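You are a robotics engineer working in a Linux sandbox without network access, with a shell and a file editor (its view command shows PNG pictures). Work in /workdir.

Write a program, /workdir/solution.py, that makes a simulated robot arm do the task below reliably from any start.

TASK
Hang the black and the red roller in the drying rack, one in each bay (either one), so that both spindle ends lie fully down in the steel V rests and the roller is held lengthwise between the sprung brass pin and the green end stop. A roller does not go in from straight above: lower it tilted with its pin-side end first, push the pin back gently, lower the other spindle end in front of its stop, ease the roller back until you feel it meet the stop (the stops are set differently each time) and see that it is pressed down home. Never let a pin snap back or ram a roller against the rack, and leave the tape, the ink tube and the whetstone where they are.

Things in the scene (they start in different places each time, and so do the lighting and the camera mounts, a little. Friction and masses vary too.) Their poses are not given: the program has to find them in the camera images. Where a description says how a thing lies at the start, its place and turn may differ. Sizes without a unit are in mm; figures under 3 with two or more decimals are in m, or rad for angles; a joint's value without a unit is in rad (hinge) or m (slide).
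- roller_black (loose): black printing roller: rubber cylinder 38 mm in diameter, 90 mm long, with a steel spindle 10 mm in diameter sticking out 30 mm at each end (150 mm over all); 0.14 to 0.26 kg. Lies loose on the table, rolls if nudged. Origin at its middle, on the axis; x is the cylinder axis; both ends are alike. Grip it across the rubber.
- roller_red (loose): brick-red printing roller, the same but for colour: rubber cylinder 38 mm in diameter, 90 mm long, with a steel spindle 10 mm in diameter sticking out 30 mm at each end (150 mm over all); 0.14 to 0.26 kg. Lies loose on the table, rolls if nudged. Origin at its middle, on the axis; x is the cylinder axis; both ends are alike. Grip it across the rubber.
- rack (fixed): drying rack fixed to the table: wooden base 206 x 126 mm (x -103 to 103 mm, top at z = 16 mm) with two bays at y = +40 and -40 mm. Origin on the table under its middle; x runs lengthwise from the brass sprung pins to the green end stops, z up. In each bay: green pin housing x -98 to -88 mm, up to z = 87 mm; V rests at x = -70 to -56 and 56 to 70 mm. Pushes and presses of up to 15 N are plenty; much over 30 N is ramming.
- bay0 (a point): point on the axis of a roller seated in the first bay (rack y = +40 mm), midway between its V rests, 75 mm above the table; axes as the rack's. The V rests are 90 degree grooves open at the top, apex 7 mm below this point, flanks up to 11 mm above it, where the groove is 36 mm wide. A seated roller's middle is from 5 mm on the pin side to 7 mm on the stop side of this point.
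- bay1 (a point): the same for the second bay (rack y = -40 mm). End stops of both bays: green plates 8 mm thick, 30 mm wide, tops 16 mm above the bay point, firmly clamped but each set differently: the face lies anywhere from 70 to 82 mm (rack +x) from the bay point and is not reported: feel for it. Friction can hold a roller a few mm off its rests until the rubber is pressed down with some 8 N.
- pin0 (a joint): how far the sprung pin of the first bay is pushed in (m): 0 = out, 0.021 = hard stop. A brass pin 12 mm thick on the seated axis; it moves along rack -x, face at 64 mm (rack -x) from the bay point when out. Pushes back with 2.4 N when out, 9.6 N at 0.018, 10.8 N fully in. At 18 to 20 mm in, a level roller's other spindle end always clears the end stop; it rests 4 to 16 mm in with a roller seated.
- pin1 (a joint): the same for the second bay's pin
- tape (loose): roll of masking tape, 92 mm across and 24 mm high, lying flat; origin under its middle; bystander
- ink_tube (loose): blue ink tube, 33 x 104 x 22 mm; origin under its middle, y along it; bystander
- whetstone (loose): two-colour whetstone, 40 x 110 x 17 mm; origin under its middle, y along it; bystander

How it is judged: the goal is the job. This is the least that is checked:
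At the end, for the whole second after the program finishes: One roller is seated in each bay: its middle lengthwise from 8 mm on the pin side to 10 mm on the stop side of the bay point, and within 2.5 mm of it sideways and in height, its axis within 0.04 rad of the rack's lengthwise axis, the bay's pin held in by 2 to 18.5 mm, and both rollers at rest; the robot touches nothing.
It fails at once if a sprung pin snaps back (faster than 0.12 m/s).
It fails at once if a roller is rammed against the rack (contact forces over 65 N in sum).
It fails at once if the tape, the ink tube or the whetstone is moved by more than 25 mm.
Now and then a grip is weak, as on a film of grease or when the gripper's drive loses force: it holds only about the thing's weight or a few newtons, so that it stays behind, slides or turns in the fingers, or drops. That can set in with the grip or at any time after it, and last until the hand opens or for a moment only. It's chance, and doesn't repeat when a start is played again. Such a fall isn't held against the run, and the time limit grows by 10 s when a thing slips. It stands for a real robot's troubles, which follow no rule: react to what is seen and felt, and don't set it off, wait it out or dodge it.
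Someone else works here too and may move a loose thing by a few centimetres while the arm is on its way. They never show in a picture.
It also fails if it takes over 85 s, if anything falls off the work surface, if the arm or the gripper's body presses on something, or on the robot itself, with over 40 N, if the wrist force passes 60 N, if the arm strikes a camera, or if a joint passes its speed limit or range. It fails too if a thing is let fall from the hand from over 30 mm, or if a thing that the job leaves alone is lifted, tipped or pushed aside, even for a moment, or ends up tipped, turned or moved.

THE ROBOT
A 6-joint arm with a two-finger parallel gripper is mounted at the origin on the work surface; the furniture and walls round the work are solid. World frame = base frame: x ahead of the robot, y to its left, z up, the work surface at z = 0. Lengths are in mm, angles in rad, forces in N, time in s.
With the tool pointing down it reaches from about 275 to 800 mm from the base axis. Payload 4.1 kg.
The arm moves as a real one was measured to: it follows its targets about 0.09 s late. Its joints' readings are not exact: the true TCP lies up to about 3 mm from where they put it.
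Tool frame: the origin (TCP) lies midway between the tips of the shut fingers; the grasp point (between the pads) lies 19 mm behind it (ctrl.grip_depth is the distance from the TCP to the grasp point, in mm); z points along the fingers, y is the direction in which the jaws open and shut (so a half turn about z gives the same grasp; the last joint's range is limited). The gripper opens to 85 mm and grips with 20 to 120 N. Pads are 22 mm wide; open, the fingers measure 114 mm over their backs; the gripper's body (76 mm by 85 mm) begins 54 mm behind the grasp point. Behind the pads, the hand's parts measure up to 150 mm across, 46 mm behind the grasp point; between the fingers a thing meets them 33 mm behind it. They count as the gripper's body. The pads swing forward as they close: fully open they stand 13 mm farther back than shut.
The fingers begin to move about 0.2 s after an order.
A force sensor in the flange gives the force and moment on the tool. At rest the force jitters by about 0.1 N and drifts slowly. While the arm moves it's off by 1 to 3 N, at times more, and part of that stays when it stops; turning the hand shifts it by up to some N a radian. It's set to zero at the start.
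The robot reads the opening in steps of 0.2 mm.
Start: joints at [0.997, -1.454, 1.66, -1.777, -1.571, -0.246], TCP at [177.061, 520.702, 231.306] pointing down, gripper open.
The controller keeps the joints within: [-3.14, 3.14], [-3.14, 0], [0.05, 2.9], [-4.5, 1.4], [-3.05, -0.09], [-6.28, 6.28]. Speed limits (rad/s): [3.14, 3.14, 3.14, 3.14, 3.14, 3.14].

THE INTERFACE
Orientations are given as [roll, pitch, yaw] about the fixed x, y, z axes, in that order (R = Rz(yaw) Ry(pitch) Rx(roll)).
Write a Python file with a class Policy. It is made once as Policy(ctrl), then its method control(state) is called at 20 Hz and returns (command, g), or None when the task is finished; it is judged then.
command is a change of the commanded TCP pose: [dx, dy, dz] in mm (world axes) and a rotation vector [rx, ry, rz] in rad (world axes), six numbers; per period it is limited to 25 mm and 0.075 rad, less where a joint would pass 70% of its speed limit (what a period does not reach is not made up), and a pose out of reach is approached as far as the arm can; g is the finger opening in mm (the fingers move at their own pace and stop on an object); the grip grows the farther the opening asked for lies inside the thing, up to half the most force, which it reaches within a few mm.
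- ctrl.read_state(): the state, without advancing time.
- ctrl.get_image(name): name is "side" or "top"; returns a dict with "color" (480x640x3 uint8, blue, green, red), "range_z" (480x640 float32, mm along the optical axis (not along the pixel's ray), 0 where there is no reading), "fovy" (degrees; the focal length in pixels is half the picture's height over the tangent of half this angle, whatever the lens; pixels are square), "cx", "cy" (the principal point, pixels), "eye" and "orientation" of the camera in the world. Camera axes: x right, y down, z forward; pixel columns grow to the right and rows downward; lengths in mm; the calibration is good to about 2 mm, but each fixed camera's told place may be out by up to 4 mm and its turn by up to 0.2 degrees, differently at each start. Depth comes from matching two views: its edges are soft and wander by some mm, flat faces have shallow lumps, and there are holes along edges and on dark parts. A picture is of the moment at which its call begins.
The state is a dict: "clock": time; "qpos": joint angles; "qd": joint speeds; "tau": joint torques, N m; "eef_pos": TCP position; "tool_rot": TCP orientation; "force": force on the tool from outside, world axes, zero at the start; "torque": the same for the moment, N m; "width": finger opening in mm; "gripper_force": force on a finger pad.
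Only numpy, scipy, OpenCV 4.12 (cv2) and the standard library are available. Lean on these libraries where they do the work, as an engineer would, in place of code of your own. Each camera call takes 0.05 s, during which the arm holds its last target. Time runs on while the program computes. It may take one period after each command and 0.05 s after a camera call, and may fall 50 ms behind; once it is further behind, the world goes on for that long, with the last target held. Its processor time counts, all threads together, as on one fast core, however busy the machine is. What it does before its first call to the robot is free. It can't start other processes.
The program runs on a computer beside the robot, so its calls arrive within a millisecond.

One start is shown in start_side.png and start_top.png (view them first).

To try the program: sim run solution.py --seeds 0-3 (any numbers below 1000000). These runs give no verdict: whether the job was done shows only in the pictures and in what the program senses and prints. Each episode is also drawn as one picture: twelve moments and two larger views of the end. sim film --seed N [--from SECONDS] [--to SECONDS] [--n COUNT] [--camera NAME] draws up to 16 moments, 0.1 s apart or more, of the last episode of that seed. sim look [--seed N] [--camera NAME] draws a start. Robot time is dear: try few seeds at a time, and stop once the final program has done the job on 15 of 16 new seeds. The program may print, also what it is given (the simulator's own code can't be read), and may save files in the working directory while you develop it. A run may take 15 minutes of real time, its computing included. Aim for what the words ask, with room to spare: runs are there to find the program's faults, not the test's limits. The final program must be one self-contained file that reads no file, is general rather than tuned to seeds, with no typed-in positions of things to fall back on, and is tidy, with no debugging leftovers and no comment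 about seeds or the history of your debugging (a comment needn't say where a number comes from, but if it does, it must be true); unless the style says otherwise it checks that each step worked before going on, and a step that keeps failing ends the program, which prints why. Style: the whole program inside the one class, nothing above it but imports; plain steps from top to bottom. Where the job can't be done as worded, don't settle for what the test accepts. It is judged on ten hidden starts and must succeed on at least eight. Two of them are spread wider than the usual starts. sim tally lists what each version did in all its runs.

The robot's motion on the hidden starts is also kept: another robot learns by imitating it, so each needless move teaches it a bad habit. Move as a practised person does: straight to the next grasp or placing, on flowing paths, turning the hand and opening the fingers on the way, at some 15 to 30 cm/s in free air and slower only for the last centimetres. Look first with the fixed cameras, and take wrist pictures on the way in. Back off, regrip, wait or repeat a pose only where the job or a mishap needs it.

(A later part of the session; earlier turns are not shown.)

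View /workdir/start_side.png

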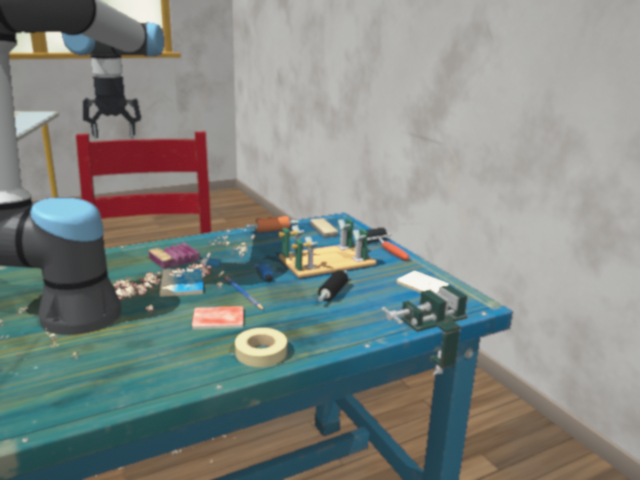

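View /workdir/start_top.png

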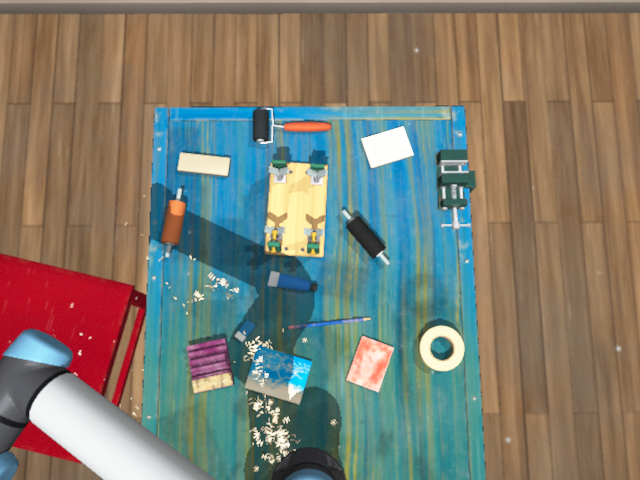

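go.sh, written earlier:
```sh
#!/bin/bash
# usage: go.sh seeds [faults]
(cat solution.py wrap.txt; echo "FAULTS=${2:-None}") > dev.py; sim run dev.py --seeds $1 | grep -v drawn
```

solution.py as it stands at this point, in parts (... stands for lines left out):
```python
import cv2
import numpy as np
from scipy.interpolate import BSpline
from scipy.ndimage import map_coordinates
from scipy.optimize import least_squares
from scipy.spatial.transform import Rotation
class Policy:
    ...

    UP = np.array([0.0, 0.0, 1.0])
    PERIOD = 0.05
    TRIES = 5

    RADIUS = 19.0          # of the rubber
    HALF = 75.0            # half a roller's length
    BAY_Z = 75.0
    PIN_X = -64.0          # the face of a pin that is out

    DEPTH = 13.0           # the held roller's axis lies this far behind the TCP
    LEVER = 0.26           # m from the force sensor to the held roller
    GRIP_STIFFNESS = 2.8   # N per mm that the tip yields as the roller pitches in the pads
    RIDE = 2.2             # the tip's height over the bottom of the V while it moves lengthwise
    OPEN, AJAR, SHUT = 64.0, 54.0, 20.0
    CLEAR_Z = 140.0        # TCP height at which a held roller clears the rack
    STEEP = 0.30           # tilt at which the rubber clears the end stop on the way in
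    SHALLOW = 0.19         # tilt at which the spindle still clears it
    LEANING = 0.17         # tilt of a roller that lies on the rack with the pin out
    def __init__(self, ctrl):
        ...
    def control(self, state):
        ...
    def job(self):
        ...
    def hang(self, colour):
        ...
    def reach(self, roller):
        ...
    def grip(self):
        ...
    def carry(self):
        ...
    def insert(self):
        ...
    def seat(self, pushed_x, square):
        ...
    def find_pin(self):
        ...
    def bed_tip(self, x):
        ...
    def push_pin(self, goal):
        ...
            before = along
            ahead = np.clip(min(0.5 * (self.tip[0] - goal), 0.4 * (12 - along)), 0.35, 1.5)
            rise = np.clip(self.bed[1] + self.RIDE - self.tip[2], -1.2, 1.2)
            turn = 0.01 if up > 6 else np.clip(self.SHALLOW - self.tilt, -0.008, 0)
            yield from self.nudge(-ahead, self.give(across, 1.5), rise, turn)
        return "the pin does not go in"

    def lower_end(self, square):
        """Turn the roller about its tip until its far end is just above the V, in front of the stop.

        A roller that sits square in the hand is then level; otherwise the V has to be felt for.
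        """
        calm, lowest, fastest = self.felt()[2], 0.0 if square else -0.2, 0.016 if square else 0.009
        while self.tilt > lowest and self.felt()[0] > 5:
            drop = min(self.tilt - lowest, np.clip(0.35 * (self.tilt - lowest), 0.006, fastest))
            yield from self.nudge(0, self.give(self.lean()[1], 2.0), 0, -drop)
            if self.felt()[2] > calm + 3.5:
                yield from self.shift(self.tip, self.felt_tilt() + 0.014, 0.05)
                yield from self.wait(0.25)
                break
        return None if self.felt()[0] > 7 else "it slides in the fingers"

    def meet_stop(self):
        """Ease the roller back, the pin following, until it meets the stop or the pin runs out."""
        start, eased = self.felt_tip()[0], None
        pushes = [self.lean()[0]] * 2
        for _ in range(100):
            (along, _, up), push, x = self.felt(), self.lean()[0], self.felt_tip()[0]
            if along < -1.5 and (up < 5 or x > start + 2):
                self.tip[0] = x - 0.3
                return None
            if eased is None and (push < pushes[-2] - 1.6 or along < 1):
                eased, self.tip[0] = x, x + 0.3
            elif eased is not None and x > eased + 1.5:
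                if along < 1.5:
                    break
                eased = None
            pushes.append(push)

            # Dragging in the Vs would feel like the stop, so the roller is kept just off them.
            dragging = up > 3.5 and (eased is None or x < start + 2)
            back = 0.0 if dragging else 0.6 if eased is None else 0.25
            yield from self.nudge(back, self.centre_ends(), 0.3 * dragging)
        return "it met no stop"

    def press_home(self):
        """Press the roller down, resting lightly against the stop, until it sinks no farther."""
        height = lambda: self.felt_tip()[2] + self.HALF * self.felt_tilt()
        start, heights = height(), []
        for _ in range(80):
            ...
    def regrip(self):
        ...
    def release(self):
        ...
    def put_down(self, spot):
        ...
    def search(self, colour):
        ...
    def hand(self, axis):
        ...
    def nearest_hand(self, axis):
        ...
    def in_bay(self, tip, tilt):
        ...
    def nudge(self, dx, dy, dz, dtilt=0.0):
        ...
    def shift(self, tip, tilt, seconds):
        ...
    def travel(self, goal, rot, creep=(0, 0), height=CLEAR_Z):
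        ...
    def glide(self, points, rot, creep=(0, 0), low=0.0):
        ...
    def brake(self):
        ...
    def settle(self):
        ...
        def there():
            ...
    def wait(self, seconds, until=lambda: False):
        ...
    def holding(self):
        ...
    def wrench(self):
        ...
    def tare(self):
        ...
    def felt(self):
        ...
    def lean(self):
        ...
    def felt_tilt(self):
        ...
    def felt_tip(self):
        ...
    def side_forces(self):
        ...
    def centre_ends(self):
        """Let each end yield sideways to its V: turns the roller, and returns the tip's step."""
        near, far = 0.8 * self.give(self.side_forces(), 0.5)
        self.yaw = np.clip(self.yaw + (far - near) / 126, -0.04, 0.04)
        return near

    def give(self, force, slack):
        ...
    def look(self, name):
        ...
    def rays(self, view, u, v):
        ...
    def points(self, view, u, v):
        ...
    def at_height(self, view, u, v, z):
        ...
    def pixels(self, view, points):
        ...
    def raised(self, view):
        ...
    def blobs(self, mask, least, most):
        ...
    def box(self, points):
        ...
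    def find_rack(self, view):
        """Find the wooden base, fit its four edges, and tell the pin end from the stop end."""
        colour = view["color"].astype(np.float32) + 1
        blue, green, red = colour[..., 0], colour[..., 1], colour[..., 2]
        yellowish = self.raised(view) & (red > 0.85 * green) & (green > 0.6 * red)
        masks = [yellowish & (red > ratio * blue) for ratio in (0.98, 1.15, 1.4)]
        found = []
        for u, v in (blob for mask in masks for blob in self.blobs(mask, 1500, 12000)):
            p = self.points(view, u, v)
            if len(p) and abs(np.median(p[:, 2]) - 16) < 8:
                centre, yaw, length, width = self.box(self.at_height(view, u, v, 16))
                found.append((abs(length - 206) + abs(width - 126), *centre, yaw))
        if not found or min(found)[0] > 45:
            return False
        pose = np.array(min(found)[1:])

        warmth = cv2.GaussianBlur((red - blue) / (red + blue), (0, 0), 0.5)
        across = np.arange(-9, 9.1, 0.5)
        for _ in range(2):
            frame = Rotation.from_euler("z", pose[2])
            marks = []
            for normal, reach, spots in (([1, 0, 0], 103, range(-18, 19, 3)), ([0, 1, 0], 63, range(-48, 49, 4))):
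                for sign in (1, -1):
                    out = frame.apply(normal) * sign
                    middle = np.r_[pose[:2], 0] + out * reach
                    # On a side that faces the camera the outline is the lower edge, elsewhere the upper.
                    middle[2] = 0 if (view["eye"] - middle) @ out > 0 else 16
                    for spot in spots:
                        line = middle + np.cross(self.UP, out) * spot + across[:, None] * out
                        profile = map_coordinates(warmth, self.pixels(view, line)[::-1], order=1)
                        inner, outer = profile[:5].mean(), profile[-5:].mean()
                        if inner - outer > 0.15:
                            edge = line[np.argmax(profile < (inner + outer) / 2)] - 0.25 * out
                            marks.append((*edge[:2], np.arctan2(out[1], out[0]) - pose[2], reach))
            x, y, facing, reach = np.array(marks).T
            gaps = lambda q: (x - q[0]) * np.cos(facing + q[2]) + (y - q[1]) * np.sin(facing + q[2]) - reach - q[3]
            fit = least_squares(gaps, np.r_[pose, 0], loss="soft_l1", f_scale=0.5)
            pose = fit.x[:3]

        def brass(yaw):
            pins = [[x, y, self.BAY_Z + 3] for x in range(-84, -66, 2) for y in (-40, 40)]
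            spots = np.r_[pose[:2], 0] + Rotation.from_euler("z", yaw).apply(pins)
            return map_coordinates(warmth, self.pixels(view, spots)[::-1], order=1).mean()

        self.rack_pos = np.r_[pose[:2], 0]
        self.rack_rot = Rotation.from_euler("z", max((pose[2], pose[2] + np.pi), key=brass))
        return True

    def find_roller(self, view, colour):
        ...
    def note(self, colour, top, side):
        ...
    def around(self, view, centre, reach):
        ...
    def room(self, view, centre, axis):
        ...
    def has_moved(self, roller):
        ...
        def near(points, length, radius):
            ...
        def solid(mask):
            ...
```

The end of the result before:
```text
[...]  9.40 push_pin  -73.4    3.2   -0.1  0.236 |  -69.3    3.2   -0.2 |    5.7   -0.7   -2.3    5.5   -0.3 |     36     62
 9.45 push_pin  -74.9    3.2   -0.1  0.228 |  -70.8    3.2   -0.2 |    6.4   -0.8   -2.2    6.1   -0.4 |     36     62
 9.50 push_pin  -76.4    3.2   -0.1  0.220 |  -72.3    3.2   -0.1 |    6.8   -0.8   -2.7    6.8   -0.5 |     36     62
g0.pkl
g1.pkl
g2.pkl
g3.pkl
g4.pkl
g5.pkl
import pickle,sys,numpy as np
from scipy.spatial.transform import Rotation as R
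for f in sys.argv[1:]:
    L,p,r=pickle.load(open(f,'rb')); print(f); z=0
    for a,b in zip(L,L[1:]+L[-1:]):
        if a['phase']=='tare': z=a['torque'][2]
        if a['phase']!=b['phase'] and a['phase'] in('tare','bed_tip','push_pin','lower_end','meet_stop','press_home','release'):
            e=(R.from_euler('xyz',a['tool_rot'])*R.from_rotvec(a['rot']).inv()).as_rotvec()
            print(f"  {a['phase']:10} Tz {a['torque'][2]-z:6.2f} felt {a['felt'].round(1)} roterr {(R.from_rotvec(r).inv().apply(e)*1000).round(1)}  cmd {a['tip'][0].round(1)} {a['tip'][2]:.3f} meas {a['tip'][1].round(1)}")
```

```bash
cd /workdir && cat > sf.py <<'E'
import pickle,sys,numpy as np
from scipy.spatial.transform import Rotation as R
L,p,r=pickle.load(open(sys.argv[1],'rb'))[:3]; r=R.from_rotvec(r).inv(); z=0
for l in L:
    if l['phase']=='tare': z=l['torque'][2]
    if l['phase'] in sys.argv[2:]:
        tw=(l['torque'][2]-z)/.126; a=l['felt'][4]/2
        ax=r.apply(R.from_euler('xyz',l['tool_rot']).apply([1,0,0])); ax*=np.sign(ax[0])
        c=r.apply(R.from_rotvec(l['rot']).apply([1,0,0])); c*=np.sign(c[0])
        t=l['tip'][1]
        print(f"{l['clock']:5.2f} {l['phase'][:8]:8} tilt {l['tip'][2]:6.3f} {ax[2]:6.3f} yaw {c[1]:7.4f} {ax[1]:7.4f} tip {t[0]:5.1f} {t[1]:4.1f} {t[2]:4.1f} far {t[1]+138*ax[1]:5.2f} {t[2]+138*ax[2]:5.2f} | along {l['felt'][0]:5.1f} up {l['felt'][2]:5.1f} near {a-tw:5.2f} far {a+tw:5.2f}")
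E
python3 sf.py logs/L587_-32.pkl lower_end press_home
python3 - <<'E'
import pickle,glob
for f in glob.glob('/workdir/logs/I*.pkl'):
    print(f,len(pickle.load(open(f,'rb'))))
E
cat tl.py
```

```text
10.00 lower_en tilt  0.174  0.191 yaw  0.0000 -0.0001 tip -83.1  3.0  0.1 far  2.96 26.42 | along  11.3 up  -2.3 near -1.40 far -0.37
10.05 lower_en tilt  0.158  0.189 yaw  0.0000 -0.0000 tip -83.6  3.0  0.0 far  3.03 26.18 | along  10.9 up  -2.3 near -1.52 far -0.27
10.10 lower_en tilt  0.142  0.181 yaw  0.0000 -0.0000 tip -83.8  3.0  0.1 far  3.03 24.99 | along  10.8 up  -2.5 near -1.22 far -0.24
10.15 lower_en tilt  0.126  0.167 yaw  0.0000 -0.0001 tip -83.8  3.0  0.0 far  3.01 23.11 | along  10.7 up  -2.1 near -1.05 far -0.16
10.20 lower_en tilt  0.110  0.152 yaw -0.0000 -0.0001 tip -83.8  3.0  0.1 far  3.01 21.08 | along  10.6 up  -2.5 near -1.03 far -0.07
10.25 lower_en tilt  0.094  0.137 yaw  0.0000 -0.0001 tip -83.7  3.0  0.1 far  3.01 18.91 | along  10.1 up  -2.6 near -1.23 far  0.08
10.30 lower_en tilt  0.078  0.121 yaw  0.0000 -0.0001 tip -83.7  3.0  0.0 far  3.02 16.71 | along  10.2 up  -2.9 near -1.12 far  0.05
10.35 lower_en tilt  0.062  0.105 yaw -0.0000 -0.0001 tip -83.7  3.0  0.0 far  3.02 14.50 | along   9.9 up  -2.6 near -1.18 far  0.13
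10.40 lower_en tilt  0.046  0.089 yaw -0.0000 -0.0001 tip -83.7  3.0  0.0 far  3.02 12.31 | along  10.8 up  -2.5 near -1.12 far  0.03
10.45 lower_en tilt  0.088  0.074 yaw  0.0000  0.0002 tip -83.5  3.1  0.2 far  3.14 10.46 | along   7.0 up  11.9 near -2.43 far  4.87
10.50 lower_en tilt  0.088  0.065 yaw  0.0000  0.0007 tip -82.8  3.3  0.8 far  3.37  9.78 | along   7.3 up  10.3 near -3.33 far  8.45
10.55 lower_en tilt  0.088  0.077 yaw  0.0000  0.0006 tip -82.9  3.2  0.4 far  3.30 10.94 | along  10.9 up  -2.4 near -2.53 far  1.36
10.60 lower_en tilt  0.088  0.085 yaw  0.0000  0.0002 tip -83.6  3.1  0.0 far  3.12 11.80 | along   9.6 up  -3.0 near -1.67 far  0.10
10.65 lower_en tilt  0.088  0.089 yaw  0.0000  0.0000 tip -83.7  3.0  0.1 far  3.05 12.31 | along  10.7 up  -3.0 near -1.44 far  0.12
10.70 lower_en tilt  0.088  0.090 yaw  0.0000 -0.0001 tip -83.7  3.0  0.1 far  3.01 12.50 | along  10.6 up  -3.3 near -1.33 far  0.17
11.20 press_ho tilt  0.088  0.088 yaw  0.0012  0.0011 tip -79.9  3.0 -0.1 far  3.18 12.11 | along  -6.0 up   7.3 near -0.43 far  0.53
11.25 press_ho tilt  0.088  0.088 yaw  0.0012  0.0012 tip -79.9  3.0 -0.0 far  3.19 12.10 | along  -6.1 up   7.7 near -0.36 far  0.34
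11.30 press_ho tilt  0.088  0.088 yaw  0.0013  0.0013 tip -80.0  3.0 -0.0 far  3.18 12.15 | along  -1.3 up   6.1 near -0.57 far  0.40
11.35 press_ho tilt  0.088  0.089 yaw  0.0014  0.0012 tip -80.1  3.0 -0.1 far  3.13 12.13 | along  -0.6 up   6.8 near -0.62 far  0.39
11.40 press_ho tilt  0.088  0.089 yaw  0.0014  0.0013 tip -80.0  2.9 -0.2 far  3.11 12.11 | along  -1.5 up   8.8 near -0.39 far  0.26
11.45 press_ho tilt  0.088  0.090 yaw  0.0014  0.0013 tip -80.0  2.9 -0.3 far  3.13 12.06 | along  -2.6 up  10.1 near -0.36 far  0.27
11.50 press_ho tilt  0.088  0.090 yaw  0.0014  0.0014 tip -80.0  2.9 -0.4 far  3.13 11.93 | along  -2.2 up  10.4 near -0.09 far -0.01
11.55 press_ho tilt  0.088  0.090 yaw  0.0014  0.0014 tip -80.0  2.9 -0.5 far  3.13 11.87 | along  -3.2 up  12.5 near -0.22 far  0.25
11.60 press_ho tilt  0.088  0.090 yaw  0.0014  0.0014 tip -80.0  2.9 -0.6 far  3.13 11.85 | along  -3.2 up  12.8 near -0.13 far  0.23
11.65 press_ho tilt  0.088  0.090 yaw  0.0014  0.0014 tip -80.0  2.9 -0.6 far  3.14 11.79 | along  -3.7 up  13.9 near  0.06 far  0.14
11.70 press_ho tilt  0.088  0.090 yaw  0.0014  0.0014 tip -80.0  2.9 -0.7 far  3.12 11.80 | along  -3.8 up  14.4 near  0.04 far  0.16
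11.75 press_ho tilt  0.088  0.090 yaw  0.0014  0.0014 tip -80.0  2.9 -0.7 far  3.12 11.81 | along  -3.2 up  14.5 near -0.04 far  0.33
11.80 press_ho tilt  0.088  0.090 yaw  0.0014  0.0014 tip -80.0  3.0 -0.7 far  3.15 11.80 | along  -3.0 up  14.6 near -0.01 far  0.33
19.95 lower_en tilt  0.174  0.191 yaw  0.0014  0.0015 tip -83.1  3.1  0.7 far  3.27 27.02 | along  10.4 up  -2.3 near -1.22 far -0.69
20.00 lower_en tilt  0.158  0.189 yaw  0.0014  0.0016 tip -83.5  3.1  0.7 far  3.33 26.80 | along   9.6 up  -1.8 near -1.20 far -0.68
20.05 lower_en tilt  0.142  0.180 yaw  0.0014  0.0014 tip -83.8  3.1  0.6 far  3.30 25.54 | along   9.9 up  -1.8 near -1.01 far -0.46
20.10 lower_en tilt  0.126  0.167 yaw  0.0014  0.0014 tip -83.8  3.1  0.6 far  3.27 23.69 | along  10.1 up  -2.0 near -1.09 far -0.19
20.15 lower_en tilt  0.110  0.152 yaw  0.0014  0.0014 tip -83.8  3.1  0.7 far  3.27 21.65 | along   9.7 up  -2.7 near -0.88 far -0.29
20.20 lower_en tilt  0.094  0.137 yaw  0.0014  0.0014 tip -83.7  3.1  0.6 far  3.28 19.49 | along   9.5 up  -2.5 near -0.93 far -0.22
20.25 lower_en tilt  0.078  0.121 yaw  0.0014  0.0014 tip -83.7  3.1  0.6 far  3.28 17.29 | along   9.4 up  -2.7 near -0.84 far -0.23
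20.30 lower_en tilt  0.062  0.105 yaw  0.0014  0.0014 tip -83.7  3.1  0.6 far  3.28 15.12 | along  10.1 up  -2.8 near -0.92 far -0.12
20.35 lower_en tilt  0.046  0.089 yaw  0.0014  0.0014 tip -83.7  3.1  0.6 far  3.28 12.90 | along  10.0 up  -2.8 near -0.91 far -0.11
20.40 lower_en tilt  0.030  0.073 yaw  0.0014  0.0014 tip -83.7  3.1  0.6 far  3.27 10.71 | along   9.4 up  -2.4 near -1.06 far  0.05
20.45 lower_en tilt  0.019  0.057 yaw  0.0014  0.0014 tip -83.7  3.1  0.6 far  3.26  8.49 | along   9.6 up  -1.9 near -1.17 far  0.18
20.50 lower_en tilt  0.013  0.042 yaw  0.0014  0.0014 tip -83.6  3.1  0.6 far  3.29  6.38 | along   9.9 up  -2.2 near -1.05 far  0.09
20.55 lower_en tilt  0.007  0.029 yaw  0.0014  0.0014 tip -83.6  3.1  0.6 far  3.26  4.63 | along  10.2 up  -1.6 near -1.03 far  0.14
20.60 lower_en tilt  0.034  0.020 yaw  0.0014  0.0015 tip -83.5  3.1  0.7 far  3.29  3.47 | along   8.5 up   4.2 near -1.29 far  1.79
20.65 lower_en tilt  0.034  0.017 yaw  0.0014  0.0017 tip -83.2  3.1  0.9 far  3.34  3.18 | along   9.2 up   2.0 near -1.56 far  3.03
20.70 lower_en tilt  0.034  0.026 yaw  0.0014  0.0016 tip -83.4  3.1  0.6 far  3.31  4.23 | along  10.0 up  -1.5 near -1.20 far  0.17
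20.75 lower_en tilt  0.034  0.033 yaw  0.0014  0.0015 tip -83.6  3.1  0.6 far  3.32  5.11 | along   9.6 up  -2.1 near -1.57 far  0.25
20.80 lower_en tilt  0.034  0.035 yaw  0.0014  0.0015 tip -83.7  3.1  0.7 far  3.26  5.57 | along  10.0 up  -2.0 near -1.32 far  0.11
20.85 lower_en tilt  0.034  0.036 yaw  0.0014  0.0014 tip -83.7  3.1  0.7 far  3.25  5.66 | along  10.3 up  -2.1 near -1.28 far  0.14
22.00 press_ho tilt  0.034  0.034 yaw  0.0023  0.0022 tip -72.3  3.2  0.4 far  3.49  5.09 | along  -7.4 up   6.2 near  0.37 far  0.82
22.05 press_ho tilt  0.034  0.034 yaw  0.0025  0.0023 tip -72.3  3.2  0.5 far  3.47  5.10 | along  -6.0 up   5.6 near  0.22 far  0.81
22.10 press_ho tilt  0.034  0.034 yaw  0.0025  0.0023 tip -72.4  3.1  0.4 far  3.41  5.16 | along  -1.5 up   3.7 near  0.17 far  0.35
22.15 press_ho tilt  0.034  0.035 yaw  0.0025  0.0024 tip -72.5  3.1  0.3 far  3.42  5.16 | along  -0.6 up   5.1 near  0.51 far  0.08
22.20 press_ho tilt  0.034  0.035 yaw  0.0024  0.0025 tip -72.5  3.1  0.2 far  3.43  5.06 | along   0.1 up   5.2 near  0.70 far -0.14
22.25 press_ho tilt  0.034  0.035 yaw  0.0024  0.0025 tip -72.5  3.1 -0.0 far  3.43  4.85 | along   0.2 up   5.8 near  0.46 far  0.12
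22.30 press_ho tilt  0.034  0.035 yaw  0.0024  0.0025 tip -72.5  3.1 -0.2 far  3.43  4.67 | along  -0.2 up   6.7 near  0.55 far  0.08
22.35 press_ho tilt  0.034  0.036 yaw  0.0024  0.0024 tip -72.5  3.1 -0.4 far  3.40  4.50 | along  -1.5 up  10.0 near  0.46 far  0.43
22.40 press_ho tilt  0.034  0.036 yaw  0.0025  0.0024 tip -72.4  3.1 -0.5 far  3.39  4.46 | along  -3.1 up  12.9 near  0.49 far  0.76
22.45 press_ho tilt  0.034  0.036 yaw  0.0026  0.0025 tip -72.4  3.1 -0.5 far  3.41  4.42 | along  -4.2 up  14.2 near  0.68 far  0.80
22.50 press_ho tilt  0.034  0.036 yaw  0.0028  0.0026 tip -72.4  3.0 -0.5 far  3.40  4.43 | along  -4.3 up  14.5 near  0.62 far  0.86
22.55 press_ho tilt  0.034  0.036 yaw  0.0028  0.0026 tip -72.4  3.0 -0.6 far  3.41  4.43 | along  -3.9 up  14.3 near  0.69 far  0.69
22.60 press_ho tilt  0.034  0.036 yaw  0.0025  0.0027 tip -72.4  3.0 -0.6 far  3.41  4.44 | along  -3.5 up  14.8 near  0.93 far  0.37
22.65 press_ho tilt  0.034  0.036 yaw  0.0023  0.0027 tip -72.4  3.1 -0.6 far  3.44  4.44 | along  -3.1 up  14.4 near  0.87 far  0.37
22.70 press_ho tilt  0.034  0.037 yaw  0.0023  0.0026 tip -72.5  3.1 -0.6 far  3.44  4.43 | along  -2.7 up  14.3 near  0.64 far  0.54
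/workdir/logs/I586_34.pkl 8
/workdir/logs/I581_-21.pkl 4
/workdir/logs/I580_41.pkl 4
/workdir/logs/I570_-40.pkl 5
/workdir/logs/I580_-8.pkl 6
/workdir/logs/I548_1.pkl 5
/workdir/logs/I560_-0.pkl 8
/workdir/logs/I575_-10.pkl 4
/workdir/logs/I504_-123.pkl 8
/workdir/logs/I580.pkl 15
/workdir/logs/I557_-29.pkl 5
/workdir/logs/I589_-16.pkl 4
/workdir/logs/I554_0.pkl 4
/workdir/logs/I592_9.pkl 8
/workdir/logs/I569_-13.pkl 4
/workdir/logs/I587_-32.pkl 4
/workdir/logs/I501_-70.pkl 9
/workdir/logs/I524_32.pkl 8
from viz import *
import solution,glob
class C:
    def __init__(s,t,sd,g): s.d={'top':t,'side':sd}; s.g=g
    def get_image(s,n): v=dict(s.d[n]); v['color']=np.clip(v['color']*np.array(s.g),0,255).astype('u1'); return v
S=[(lambda d:(d['top'][0],d['side'][0]))(pickle.load(open(f'data/g{k}.pkl','rb'))) for k in range(6)]
for f in ['logs/I501_-70.pkl','logs/I557_-29.pkl','logs/I570_-40.pkl']:
    I=pickle.load(open(f,'rb')); S.append((I[0][3],I[1][3]))
for t,sd in S:
    o=[];ref=None
    for g in [(1,1,1),(.5,.5,.5),(.7,.7,.7),(1.25,1.25,1.25),(1.5,1.5,1.5),(.82,1,1.15),(1.18,1,.85)]:
        p=solution.Policy(C(t,sd,g)); v=p.look('top'); ok=p.find_rack(v); r=[p.find_roller(v,c) for c in('black','red')]
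        x=[np.r_[p.rack_pos[:2],100*p.rack_rot.as_rotvec()[2]] if ok else None]+[None if a is None else a[0] for a in r]
        ref=ref or x
        o.append('/'.join('FAIL' if a is None else f'{np.linalg.norm(a-b):.1f}' for a,b in zip(x,ref)))
    print(o[1:])
```

```bash
cd /workdir && cp solution.py v13.py && python3 - <<'E'
s=open('solution.py').read()
a=s.index("    def lower_end(self, square):"); b=s.index("    def meet_stop(self):")
s=s[:a]+'''    def lower_end(self, square):
        """Turn the roller about its tip until its far end meets the V, in front of the stop.

        A roller that sits square in the hand meets it when about level; otherwise it may come at any tilt.
        """
        calm, aside = self.felt()[2], []
        while self.felt()[2] < calm + 3.5:
            if self.felt()[0] < 5:
                return "it slides in the fingers"
            if self.tilt < -0.2:
                return "its far end found no V"
            aside = aside[-2:] + [self.side_forces()[1]]
            drop = np.clip(0.35 * abs(self.tilt + 0.01), 0.005, 0.016) if square else 0.009
            yield from self.nudge(0, self.give(self.lean()[1], 2.0), 0, -drop)
        return (yield from self.bed_end(calm, aside[0]))

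    def bed_end(self, calm, aside):
        """Let the far end slide down to the bottom of its V, then lift it just clear.

        This comes before the stop is met, whose friction would hold the end on a flank.
        """
        self.tilt, steady, heading = self.felt_tilt(), 0, 0.0
        for _ in range(60):
            up, across = self.felt()[2] - calm, self.side_forces()[1] - aside
            steady = steady + 1 if up > 2 and abs(across) < 0.1 * up + 0.1 else 0
            if steady >= 2 or (across * heading < 0 and abs(heading) > 0.4 and abs(across) > 0.5):
                yield from self.shift(self.tip, self.felt_tilt() + 0.011, 0.05)
                yield from self.wait(0.15)
                return None if self.felt()[0] > 7 else "it slides in the fingers"
            if self.felt()[0] < 3:
                return "it slides in the fingers"
            step = np.clip(0.13 * across, -0.25, 0.25)
            heading += step
            self.yaw += step / self.SPAN
            yield from self.nudge(0, 0, 0, (np.clip(0.04 * (up - 5), -0.3, 0.3) - abs(step)) / self.SPAN)
        return "its far end does not settle in the V"

'''+s[b:]
s=s.replace("    BAY_Z = 75.0\n","    SPAN = 138.0           # from a roller's tip to where it lies in the far V\n    BAY_Z = 75.0\n")
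s=s.replace("self.yaw = np.clip(self.yaw + (far - near) / 126, -0.04, 0.04)","self.yaw = np.clip(self.yaw + (far - near) / 126, -0.06, 0.06)")
s=s.replace("(([1, 0, 0], 103, range(-18, 19, 3)), ([0, 1, 0], 63, range(-48, 49, 4)))","(([1, 0, 0], 103, range(-56, 57, 4)), ([0, 1, 0], 63, range(-96, 97, 4)))")
s=s.replace("""                        if inner - outer > 0.15:
""","""                        if inner - outer > 0.15 and profile[:12].min() > wood - 0.1:
""")
s=s.replace("""        across = np.arange(-9, 9.1, 0.5)
        for _ in range(2):
            frame = Rotation.from_euler("z", pose[2])
""","""        across = np.arange(-9, 9.1, 0.5)
        for _ in range(2):
            frame = Rotation.from_euler("z", pose[2])
            board = np.r_[pose[:2], 16] + frame.apply([[x, y, 0] for x in range(-30, 31, 10) for y in (-30, 0, 30)])
            wood = np.median(map_coordinates(warmth, self.pixels(view, board)[::-1], order=1))
""")
open('solution.py','w').write(s)
E
cat > ty.py <<'E'
import pickle,glob,numpy as np,cv2,solution,v13,time
from scipy.spatial.transform import Rotation as R
def green(P,v):
    c=v['color'].astype(float); m=(c[...,1]>1.25*c[...,2])&(c[...,1]>1.12*c[...,0]); vv,u=np.nonzero(m)
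    p=P.rack_rot.inv().apply(P.at_height(v,u,vv,85)-P.rack_pos); o=[]
    for lo,hi in((-108,-84),(68,96)):
        q=[p[(p[:,0]>lo)&(p[:,0]<hi)&(abs(p[:,1]-y)<22),1].mean()-y for y in(-40,40)]; o.append(np.mean(q))
    return (o[1]-o[0])/173
A=[]
for f in sorted(glob.glob('logs/I*.pkl')):
    v=pickle.load(open(f,'rb'))[0][3]; o=[]
    for m in(v13,solution):
        P=m.Policy(None); t=time.time(); P.find_rack(v); t=time.time()-t; o+= [P.rack_rot.as_rotvec()[2],green(P,v),*P.rack_pos[:2]]
    A.append([o[1],o[5]]); print(f,np.round(o,3),round(t,3))
print(np.sqrt(np.mean(np.square(A),0)))
E
python3 ty.py
```

```text
logs/I501_-70.pkl [ 1.20000e-01 -0.00000e+00  5.01422e+02 -7.03900e+01  1.24000e-01
 -5.00000e-03  5.02046e+02 -7.01930e+01] 0.113
logs/I504_-123.pkl [ 1.57000e-01 -1.50000e-02  5.03573e+02 -1.22995e+02  1.62000e-01
 -2.00000e-02  5.03451e+02 -1.23055e+02] 0.097
logs/I524_32.pkl [-8.20000e-02  0.00000e+00  5.24038e+02  3.21260e+01 -8.70000e-02
  5.00000e-03  5.24242e+02  3.21440e+01] 0.107
logs/I548_1.pkl [-1.03000e-01  1.00000e-02  5.47719e+02  1.11300e+00 -9.80000e-02
  5.00000e-03  5.48189e+02  9.72000e-01] 0.105
logs/I554_0.pkl [-2.01000e-01  4.00000e-03  5.53725e+02  4.13000e-01 -2.02000e-01
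  5.00000e-03  5.54062e+02  2.52000e-01] 0.098
logs/I557_-29.pkl [-1.27000e-01  7.00000e-03  5.57079e+02 -2.88010e+01 -1.19000e-01
 -1.00000e-03  5.57452e+02 -2.87160e+01] 0.11
logs/I560_-0.pkl [-1.84000e-01  1.00000e-02  5.60448e+02 -3.89000e-01 -1.84000e-01
  1.00000e-02  5.61286e+02 -6.46000e-01] 0.122
logs/I569_-13.pkl [ 1.84000e-01  6.00000e-03  5.68703e+02 -1.33380e+01  1.98000e-01
 -8.00000e-03  5.69077e+02 -1.28090e+01] 0.116
logs/I570_-40.pkl [-6.60000e-02  1.20000e-02  5.70069e+02 -3.99380e+01 -5.80000e-02
  4.00000e-03  5.70992e+02 -4.00940e+01] 0.133
logs/I575_-10.pkl [ 9.50000e-02  6.00000e-03  5.74871e+02 -1.02510e+01  1.06000e-01
 -5.00000e-03  5.75337e+02 -9.98200e+00] 0.106
Traceback (most recent call last):
  File "/workdir/ty.py", line 13, in <module>
    P=m.Policy(None); t=time.time(); P.find_rack(v); t=time.time()-t; o+= [P.rack_rot.as_rotvec()[2],green(P,v),*P.rack_pos[:2]]
                                     ~~~~~~~~~~~^^^
  File "/workdir/v13.py", line 571, in find_rack
    yellowish = self.raised(view) & (red > 0.85 * green) & (green > 0.6 * red)
                ~~~~~~~~~~~^^^^^^
  File "/workdir/v13.py", line 546, in raised
    right, down, ahead = view["turn"][2]
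                         ~~~~^^^^^^^^
KeyError: 'turn'
```

```bash
cd /workdir && rm logs/I580.pkl && sed -i 's/^A=\[\]/A=[]; np.set_printoptions(suppress=True,linewidth=200)/' ty.py && python3 ty.py; python3 tl.py
```

```bash
cd /workdir && ./go.sh 106 None 2; python3 sf.py logs/L587_-32.pkl lower_end bed_end press_home
```

```text
logs/I501_-70.pkl [  0.12   -0.    501.422 -70.39    0.124  -0.005 502.046 -70.193] 0.109
logs/I504_-123.pkl [   0.157   -0.015  503.573 -122.995    0.162   -0.02   503.451 -123.055] 0.104
logs/I524_32.pkl [ -0.082   0.    524.038  32.126  -0.087   0.005 524.242  32.144] 0.138
logs/I548_1.pkl [ -0.103   0.01  547.719   1.113  -0.098   0.005 548.189   0.972] 0.123
logs/I554_0.pkl [ -0.201   0.004 553.725   0.413  -0.202   0.005 554.062   0.252] 0.124
logs/I557_-29.pkl [ -0.127   0.007 557.079 -28.801  -0.119  -0.001 557.452 -28.716] 0.121
logs/I560_-0.pkl [ -0.184   0.01  560.448  -0.389  -0.184   0.01  561.286  -0.646] 0.118
logs/I569_-13.pkl [  0.184   0.006 568.703 -13.338   0.198  -0.008 569.077 -12.809] 0.131
logs/I570_-40.pkl [ -0.066   0.012 570.069 -39.938  -0.058   0.004 570.992 -40.094] 0.119
logs/I575_-10.pkl [  0.095   0.006 574.871 -10.251   0.106  -0.005 575.337  -9.982] 0.104
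logs/I580_-8.pkl [ -0.2     0.017 579.809  -7.72   -0.194   0.011 580.063  -7.663] 0.111
logs/I580_41.pkl [ -0.214   0.01  580.277  41.463  -0.214   0.009 580.583  41.412] 0.106
logs/I581_-21.pkl [ -0.157  -0.    581.005 -21.453  -0.162   0.005 581.292 -21.85 ] 0.11
logs/I586_34.pkl [ -0.007   0.008 586.161  33.51   -0.001   0.002 586.652  33.373] 0.125
logs/I587_-32.pkl [ -0.038   0.017 586.742 -31.503  -0.044   0.024 585.933 -31.829] 0.102
logs/I589_-16.pkl [  0.04   -0.004 588.802 -16.281   0.039  -0.003 589.085 -16.295] 0.108
logs/I592_9.pkl [  0.033   0.006 592.187   8.874   0.031   0.008 591.066   8.869] 0.126
[0.00932487 0.00966972]
['0.0/0.5/0.1', '0.0/0.1/0.1', '0.2/0.6/0.7', '0.2/0.6/FAIL', '0.1/7.5/0.4', '0.1/0.4/0.0']
['0.1/0.1/0.0', '0.1/0.2/0.1', '2.1/0.1/0.1', '2.1/0.5/0.4', '2.1/0.6/0.3', '1.6/0.3/0.1']
['0.0/0.4/0.0', '0.0/0.3/0.0', '0.1/0.1/0.1', '0.2/0.5/0.1', '1.7/FAIL/0.1', '0.0/0.3/0.0']
['0.0/0.5/0.1', '0.0/0.3/0.1', '0.1/0.4/0.1', '0.2/0.4/0.3', '0.1/0.5/0.3', '0.1/0.5/0.2']
['0.0/0.1/0.0', '0.0/0.1/0.1', '0.2/0.2/0.1', '0.5/0.6/FAIL', '0.1/0.4/0.5', '0.1/0.3/0.7']
['0.0/0.1/0.0', '0.1/0.0/0.0', '0.1/0.2/0.2', '0.2/0.1/0.1', '0.1/0.4/0.0', '0.1/0.1/0.1']
['0.0/0.4/0.0', '0.0/0.3/0.0', '0.1/0.3/0.2', '0.2/0.1/FAIL', '0.1/0.4/0.2', '0.0/0.1/0.1']
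['0.1/0.2/0.1', '0.0/0.1/0.0', '0.1/0.3/0.0', '0.1/0.2/0.0', '0.1/0.7/0.1', '0.2/0.2/0.2']
['0.1/2.0/0.1', '0.0/0.9/0.0', '0.1/0.4/0.2', '0.2/0.7/0.1', '0.1/1.0/0.1', '0.1/FAIL/0.4']
```

```text
seed 106: ran (48.83 s, 0.08 s of it while the program computed)
  peaks (forces smoothed over 0.04 s; joint_speed as a share of its limit): {'wrist_N': 24.66, 'joint_speed': 0.56}
  printed:
      side 3 0 25 64.0 [558. 153.  19.]
      t=13.4 press None touch -64.8 bed [ 3.4 -1.8] tip [-81.1   2.9  -0. ] tilt 0.004 felt [-2.3  0.6 13.7] pin 16.3 yaw 0.0306 stop [[-81.2, 1.7], [-81.0, -5.7]]
      side 0 0 430 64.0 [ 386. -245.   19.]
      t=24.9 press None touch -62.4 bed [ 3.1 -2.1] tip [-71.5   2.7  -0.4] tilt 0.010 felt [-2.1  0.9 14.9] pin 9.1 yaw 0.0346 stop [[-71.5, 0.7], [-71.4, -7.6]]
    Both rollers hang in the rack.
       touch far [[1.23, 6.14], [0.77, 21.34], [1.5, 0.61], [1.25, 4.3]] 
            near [[1.01, 7.33], [0.66, 21.01], [1.3, -0.13], [1.06, 4.34]]
       touch far [[1.58, 6.05], [0.82, 21.06], [1.52, 0.27], [1.26, 4.38]] 
            near [[0.97, 7.09], [0.65, 21.3], [1.19, -0.51], [1.03, 4.21]]
    log 586_-32 yaw -0.04
1 run
10.00 lower_en tilt  0.174  0.191 yaw  0.0000 -0.0001 tip -83.1  3.0  0.1 far  2.96 26.42 | along  11.3 up  -2.3 near -1.40 far -0.37
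10.05 lower_en tilt  0.158  0.189 yaw  0.0000 -0.0000 tip -83.6  3.0  0.0 far  3.03 26.18 | along  10.9 up  -2.3 near -1.52 far -0.27
10.10 lower_en tilt  0.142  0.181 yaw  0.0000 -0.0000 tip -83.8  3.0  0.1 far  3.03 24.99 | along  10.8 up  -2.5 near -1.22 far -0.24
10.15 lower_en tilt  0.126  0.167 yaw  0.0000 -0.0001 tip -83.8  3.0  0.0 far  3.01 23.11 | along  10.7 up  -2.1 near -1.05 far -0.16
10.20 lower_en tilt  0.110  0.152 yaw -0.0000 -0.0001 tip -83.8  3.0  0.1 far  3.01 21.08 | along  10.6 up  -2.5 near -1.03 far -0.07
10.25 lower_en tilt  0.094  0.137 yaw  0.0000 -0.0001 tip -83.7  3.0  0.1 far  3.01 18.91 | along  10.1 up  -2.6 near -1.23 far  0.08
10.30 lower_en tilt  0.078  0.121 yaw  0.0000 -0.0001 tip -83.7  3.0  0.0 far  3.02 16.71 | along  10.2 up  -2.9 near -1.12 far  0.05
10.35 lower_en tilt  0.062  0.105 yaw -0.0000 -0.0001 tip -83.7  3.0  0.0 far  3.02 14.50 | along   9.9 up  -2.6 near -1.18 far  0.13
10.40 lower_en tilt  0.046  0.089 yaw -0.0000 -0.0001 tip -83.7  3.0  0.0 far  3.02 12.31 | along  10.8 up  -2.5 near -1.12 far  0.03
10.45 lower_en tilt  0.088  0.074 yaw  0.0000  0.0002 tip -83.5  3.1  0.2 far  3.14 10.46 | along   7.0 up  11.9 near -2.43 far  4.87
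10.50 lower_en tilt  0.088  0.065 yaw  0.0000  0.0007 tip -82.8  3.3  0.8 far  3.37  9.78 | along   7.3 up  10.3 near -3.33 far  8.45
10.55 lower_en tilt  0.088  0.077 yaw  0.0000  0.0006 tip -82.9  3.2  0.4 far  3.30 10.94 | along  10.9 up  -2.4 near -2.53 far  1.36
10.60 lower_en tilt  0.088  0.085 yaw  0.0000  0.0002 tip -83.6  3.1  0.0 far  3.12 11.80 | along   9.6 up  -3.0 near -1.67 far  0.10
10.65 lower_en tilt  0.088  0.089 yaw  0.0000  0.0000 tip -83.7  3.0  0.1 far  3.05 12.31 | along  10.7 up  -3.0 near -1.44 far  0.12
10.70 lower_en tilt  0.088  0.090 yaw  0.0000 -0.0001 tip -83.7  3.0  0.1 far  3.01 12.50 | along  10.6 up  -3.3 near -1.33 far  0.17
11.20 press_ho tilt  0.088  0.088 yaw  0.0012  0.0011 tip -79.9  3.0 -0.1 far  3.18 12.11 | along  -6.0 up   7.3 near -0.43 far  0.53
11.25 press_ho tilt  0.088  0.088 yaw  0.0012  0.0012 tip -79.9  3.0 -0.0 far  3.19 12.10 | along  -6.1 up   7.7 near -0.36 far  0.34
11.30 press_ho tilt  0.088  0.088 yaw  0.0013  0.0013 tip -80.0  3.0 -0.0 far  3.18 12.15 | along  -1.3 up   6.1 near -0.57 far  0.40
11.35 press_ho tilt  0.088  0.089 yaw  0.0014  0.0012 tip -80.1  3.0 -0.1 far  3.13 12.13 | along  -0.6 up   6.8 near -0.62 far  0.39
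11.40 press_ho tilt  0.088  0.089 yaw  0.0014  0.0013 tip -80.0  2.9 -0.2 far  3.11 12.11 | along  -1.5 up   8.8 near -0.39 far  0.26
11.45 press_ho tilt  0.088  0.090 yaw  0.0014  0.0013 tip -80.0  2.9 -0.3 far  3.13 12.06 | along  -2.6 up  10.1 near -0.36 far  0.27
11.50 press_ho tilt  0.088  0.090 yaw  0.0014  0.0014 tip -80.0  2.9 -0.4 far  3.13 11.93 | along  -2.2 up  10.4 near -0.09 far -0.01
11.55 press_ho tilt  0.088  0.090 yaw  0.0014  0.0014 tip -80.0  2.9 -0.5 far  3.13 11.87 | along  -3.2 up  12.5 near -0.22 far  0.25
11.60 press_ho tilt  0.088  0.090 yaw  0.0014  0.0014 tip -80.0  2.9 -0.6 far  3.13 11.85 | along  -3.2 up  12.8 near -0.13 far  0.23
11.65 press_ho tilt  0.088  0.090 yaw  0.0014  0.0014 tip -80.0  2.9 -0.6 far  3.14 11.79 | along  -3.7 up  13.9 near  0.06 far  0.14
11.70 press_ho tilt  0.088  0.090 yaw  0.0014  0.0014 tip -80.0  2.9 -0.7 far  3.12 11.80 | along  -3.8 up  14.4 near  0.04 far  0.16
11.75 press_ho tilt  0.088  0.090 yaw  0.0014  0.0014 tip -80.0  2.9 -0.7 far  3.12 11.81 | along  -3.2 up  14.5 near -0.04 far  0.33
11.80 press_ho tilt  0.088  0.090 yaw  0.0014  0.0014 tip -80.0  3.0 -0.7 far  3.15 11.80 | along  -3.0 up  14.6 near -0.01 far  0.33
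19.95 lower_en tilt  0.174  0.191 yaw  0.0014  0.0015 tip -83.1  3.1  0.7 far  3.27 27.02 | along  10.4 up  -2.3 near -1.22 far -0.69
20.00 lower_en tilt  0.158  0.189 yaw  0.0014  0.0016 tip -83.5  3.1  0.7 far  3.33 26.80 | along   9.6 up  -1.8 near -1.20 far -0.68
20.05 lower_en tilt  0.142  0.180 yaw  0.0014  0.0014 tip -83.8  3.1  0.6 far  3.30 25.54 | along   9.9 up  -1.8 near -1.01 far -0.46
20.10 lower_en tilt  0.126  0.167 yaw  0.0014  0.0014 tip -83.8  3.1  0.6 far  3.27 23.69 | along  10.1 up  -2.0 near -1.09 far -0.19
20.15 lower_en tilt  0.110  0.152 yaw  0.0014  0.0014 tip -83.8  3.1  0.7 far  3.27 21.65 | along   9.7 up  -2.7 near -0.88 far -0.29
20.20 lower_en tilt  0.094  0.137 yaw  0.0014  0.0014 tip -83.7  3.1  0.6 far  3.28 19.49 | along   9.5 up  -2.5 near -0.93 far -0.22
20.25 lower_en tilt  0.078  0.121 yaw  0.0014  0.0014 tip -83.7  3.1  0.6 far  3.28 17.29 | along   9.4 up  -2.7 near -0.84 far -0.23
20.30 lower_en tilt  0.062  0.105 yaw  0.0014  0.0014 tip -83.7  3.1  0.6 far  3.28 15.12 | along  10.1 up  -2.8 near -0.92 far -0.12
20.35 lower_en tilt  0.046  0.089 yaw  0.0014  0.0014 tip -83.7  3.1  0.6 far  3.28 12.90 | along  10.0 up  -2.8 near -0.91 far -0.11
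20.40 lower_en tilt  0.030  0.073 yaw  0.0014  0.0014 tip -83.7  3.1  0.6 far  3.27 10.71 | along   9.4 up  -2.4 near -1.06 far  0.05
20.45 lower_en tilt  0.019  0.057 yaw  0.0014  0.0014 tip -83.7  3.1  0.6 far  3.26  8.49 | along   9.6 up  -1.9 near -1.17 far  0.18
20.50 lower_en tilt  0.013  0.042 yaw  0.0014  0.0014 tip -83.6  3.1  0.6 far  3.29  6.38 | along   9.9 up  -2.2 near -1.05 far  0.09
20.55 lower_en tilt  0.007  0.029 yaw  0.0014  0.0014 tip -83.6  3.1  0.6 far  3.26  4.63 | along  10.2 up  -1.6 near -1.03 far  0.14
20.60 lower_en tilt  0.034  0.020 yaw  0.0014  0.0015 tip -83.5  3.1  0.7 far  3.29  3.47 | along   8.5 up   4.2 near -1.29 far  1.79
20.65 lower_en tilt  0.034  0.017 yaw  0.0014  0.0017 tip -83.2  3.1  0.9 far  3.34  3.18 | along   9.2 up   2.0 near -1.56 far  3.03
20.70 lower_en tilt  0.034  0.026 yaw  0.0014  0.0016 tip -83.4  3.1  0.6 far  3.31  4.23 | along  10.0 up  -1.5 near -1.20 far  0.17
20.75 lower_en tilt  0.034  0.033 yaw  0.0014  0.0015 tip -83.6  3.1  0.6 far  3.32  5.11 | along   9.6 up  -2.1 near -1.57 far  0.25
20.80 lower_en tilt  0.034  0.035 yaw  0.0014  0.0015 tip -83.7  3.1  0.7 far  3.26  5.57 | along  10.0 up  -2.0 near -1.32 far  0.11
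20.85 lower_en tilt  0.034  0.036 yaw  0.0014  0.0014 tip -83.7  3.1  0.7 far  3.25  5.66 | along  10.3 up  -2.1 near -1.28 far  0.14
22.00 press_ho tilt  0.034  0.034 yaw  0.0023  0.0022 tip -72.3  3.2  0.4 far  3.49  5.09 | along  -7.4 up   6.2 near  0.37 far  0.82
22.05 press_ho tilt  0.034  0.034 yaw  0.0025  0.0023 tip -72.3  3.2  0.5 far  3.47  5.10 | along  -6.0 up   5.6 near  0.22 far  0.81
22.10 press_ho tilt  0.034  0.034 yaw  0.0025  0.0023 tip -72.4  3.1  0.4 far  3.41  5.16 | along  -1.5 up   3.7 near  0.17 far  0.35
22.15 press_ho tilt  0.034  0.035 yaw  0.0025  0.0024 tip -72.5  3.1  0.3 far  3.42  5.16 | along  -0.6 up   5.1 near  0.51 far  0.08
22.20 press_ho tilt  0.034  0.035 yaw  0.0024  0.0025 tip -72.5  3.1  0.2 far  3.43  5.06 | along   0.1 up   5.2 near  0.70 far -0.14
22.25 press_ho tilt  0.034  0.035 yaw  0.0024  0.0025 tip -72.5  3.1 -0.0 far  3.43  4.85 | along   0.2 up   5.8 near  0.46 far  0.12
22.30 press_ho tilt  0.034  0.035 yaw  0.0024  0.0025 tip -72.5  3.1 -0.2 far  3.43  4.67 | along  -0.2 up   6.7 near  0.55 far  0.08
22.35 press_ho tilt  0.034  0.036 yaw  0.0024  0.0024 tip -72.5  3.1 -0.4 far  3.40  4.50 | along  -1.5 up  10.0 near  0.46 far  0.43
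22.40 press_ho tilt  0.034  0.036 yaw  0.0025  0.0024 tip -72.4  3.1 -0.5 far  3.39  4.46 | along  -3.1 up  12.9 near  0.49 far  0.76
22.45 press_ho tilt  0.034  0.036 yaw  0.0026  0.0025 tip -72.4  3.1 -0.5 far  3.41  4.42 | along  -4.2 up  14.2 near  0.68 far  0.80
22.50 press_ho tilt  0.034  0.036 yaw  0.0028  0.0026 tip -72.4  3.0 -0.5 far  3.40  4.43 | along  -4.3 up  14.5 near  0.62 far  0.86
22.55 press_ho tilt  0.034  0.036 yaw  0.0028  0.0026 tip -72.4  3.0 -0.6 far  3.41  4.43 | along  -3.9 up  14.3 near  0.69 far  0.69
22.60 press_ho tilt  0.034  0.036 yaw  0.0025  0.0027 tip -72.4  3.0 -0.6 far  3.41  4.44 | along  -3.5 up  14.8 near  0.93 far  0.37
22.65 press_ho tilt  0.034  0.036 yaw  0.0023  0.0027 tip -72.4  3.1 -0.6 far  3.44  4.44 | along  -3.1 up  14.4 near  0.87 far  0.37
22.70 press_ho tilt  0.034  0.037 yaw  0.0023  0.0026 tip -72.5  3.1 -0.6 far  3.44  4.43 | along  -2.7 up  14.3 near  0.64 far  0.54
```

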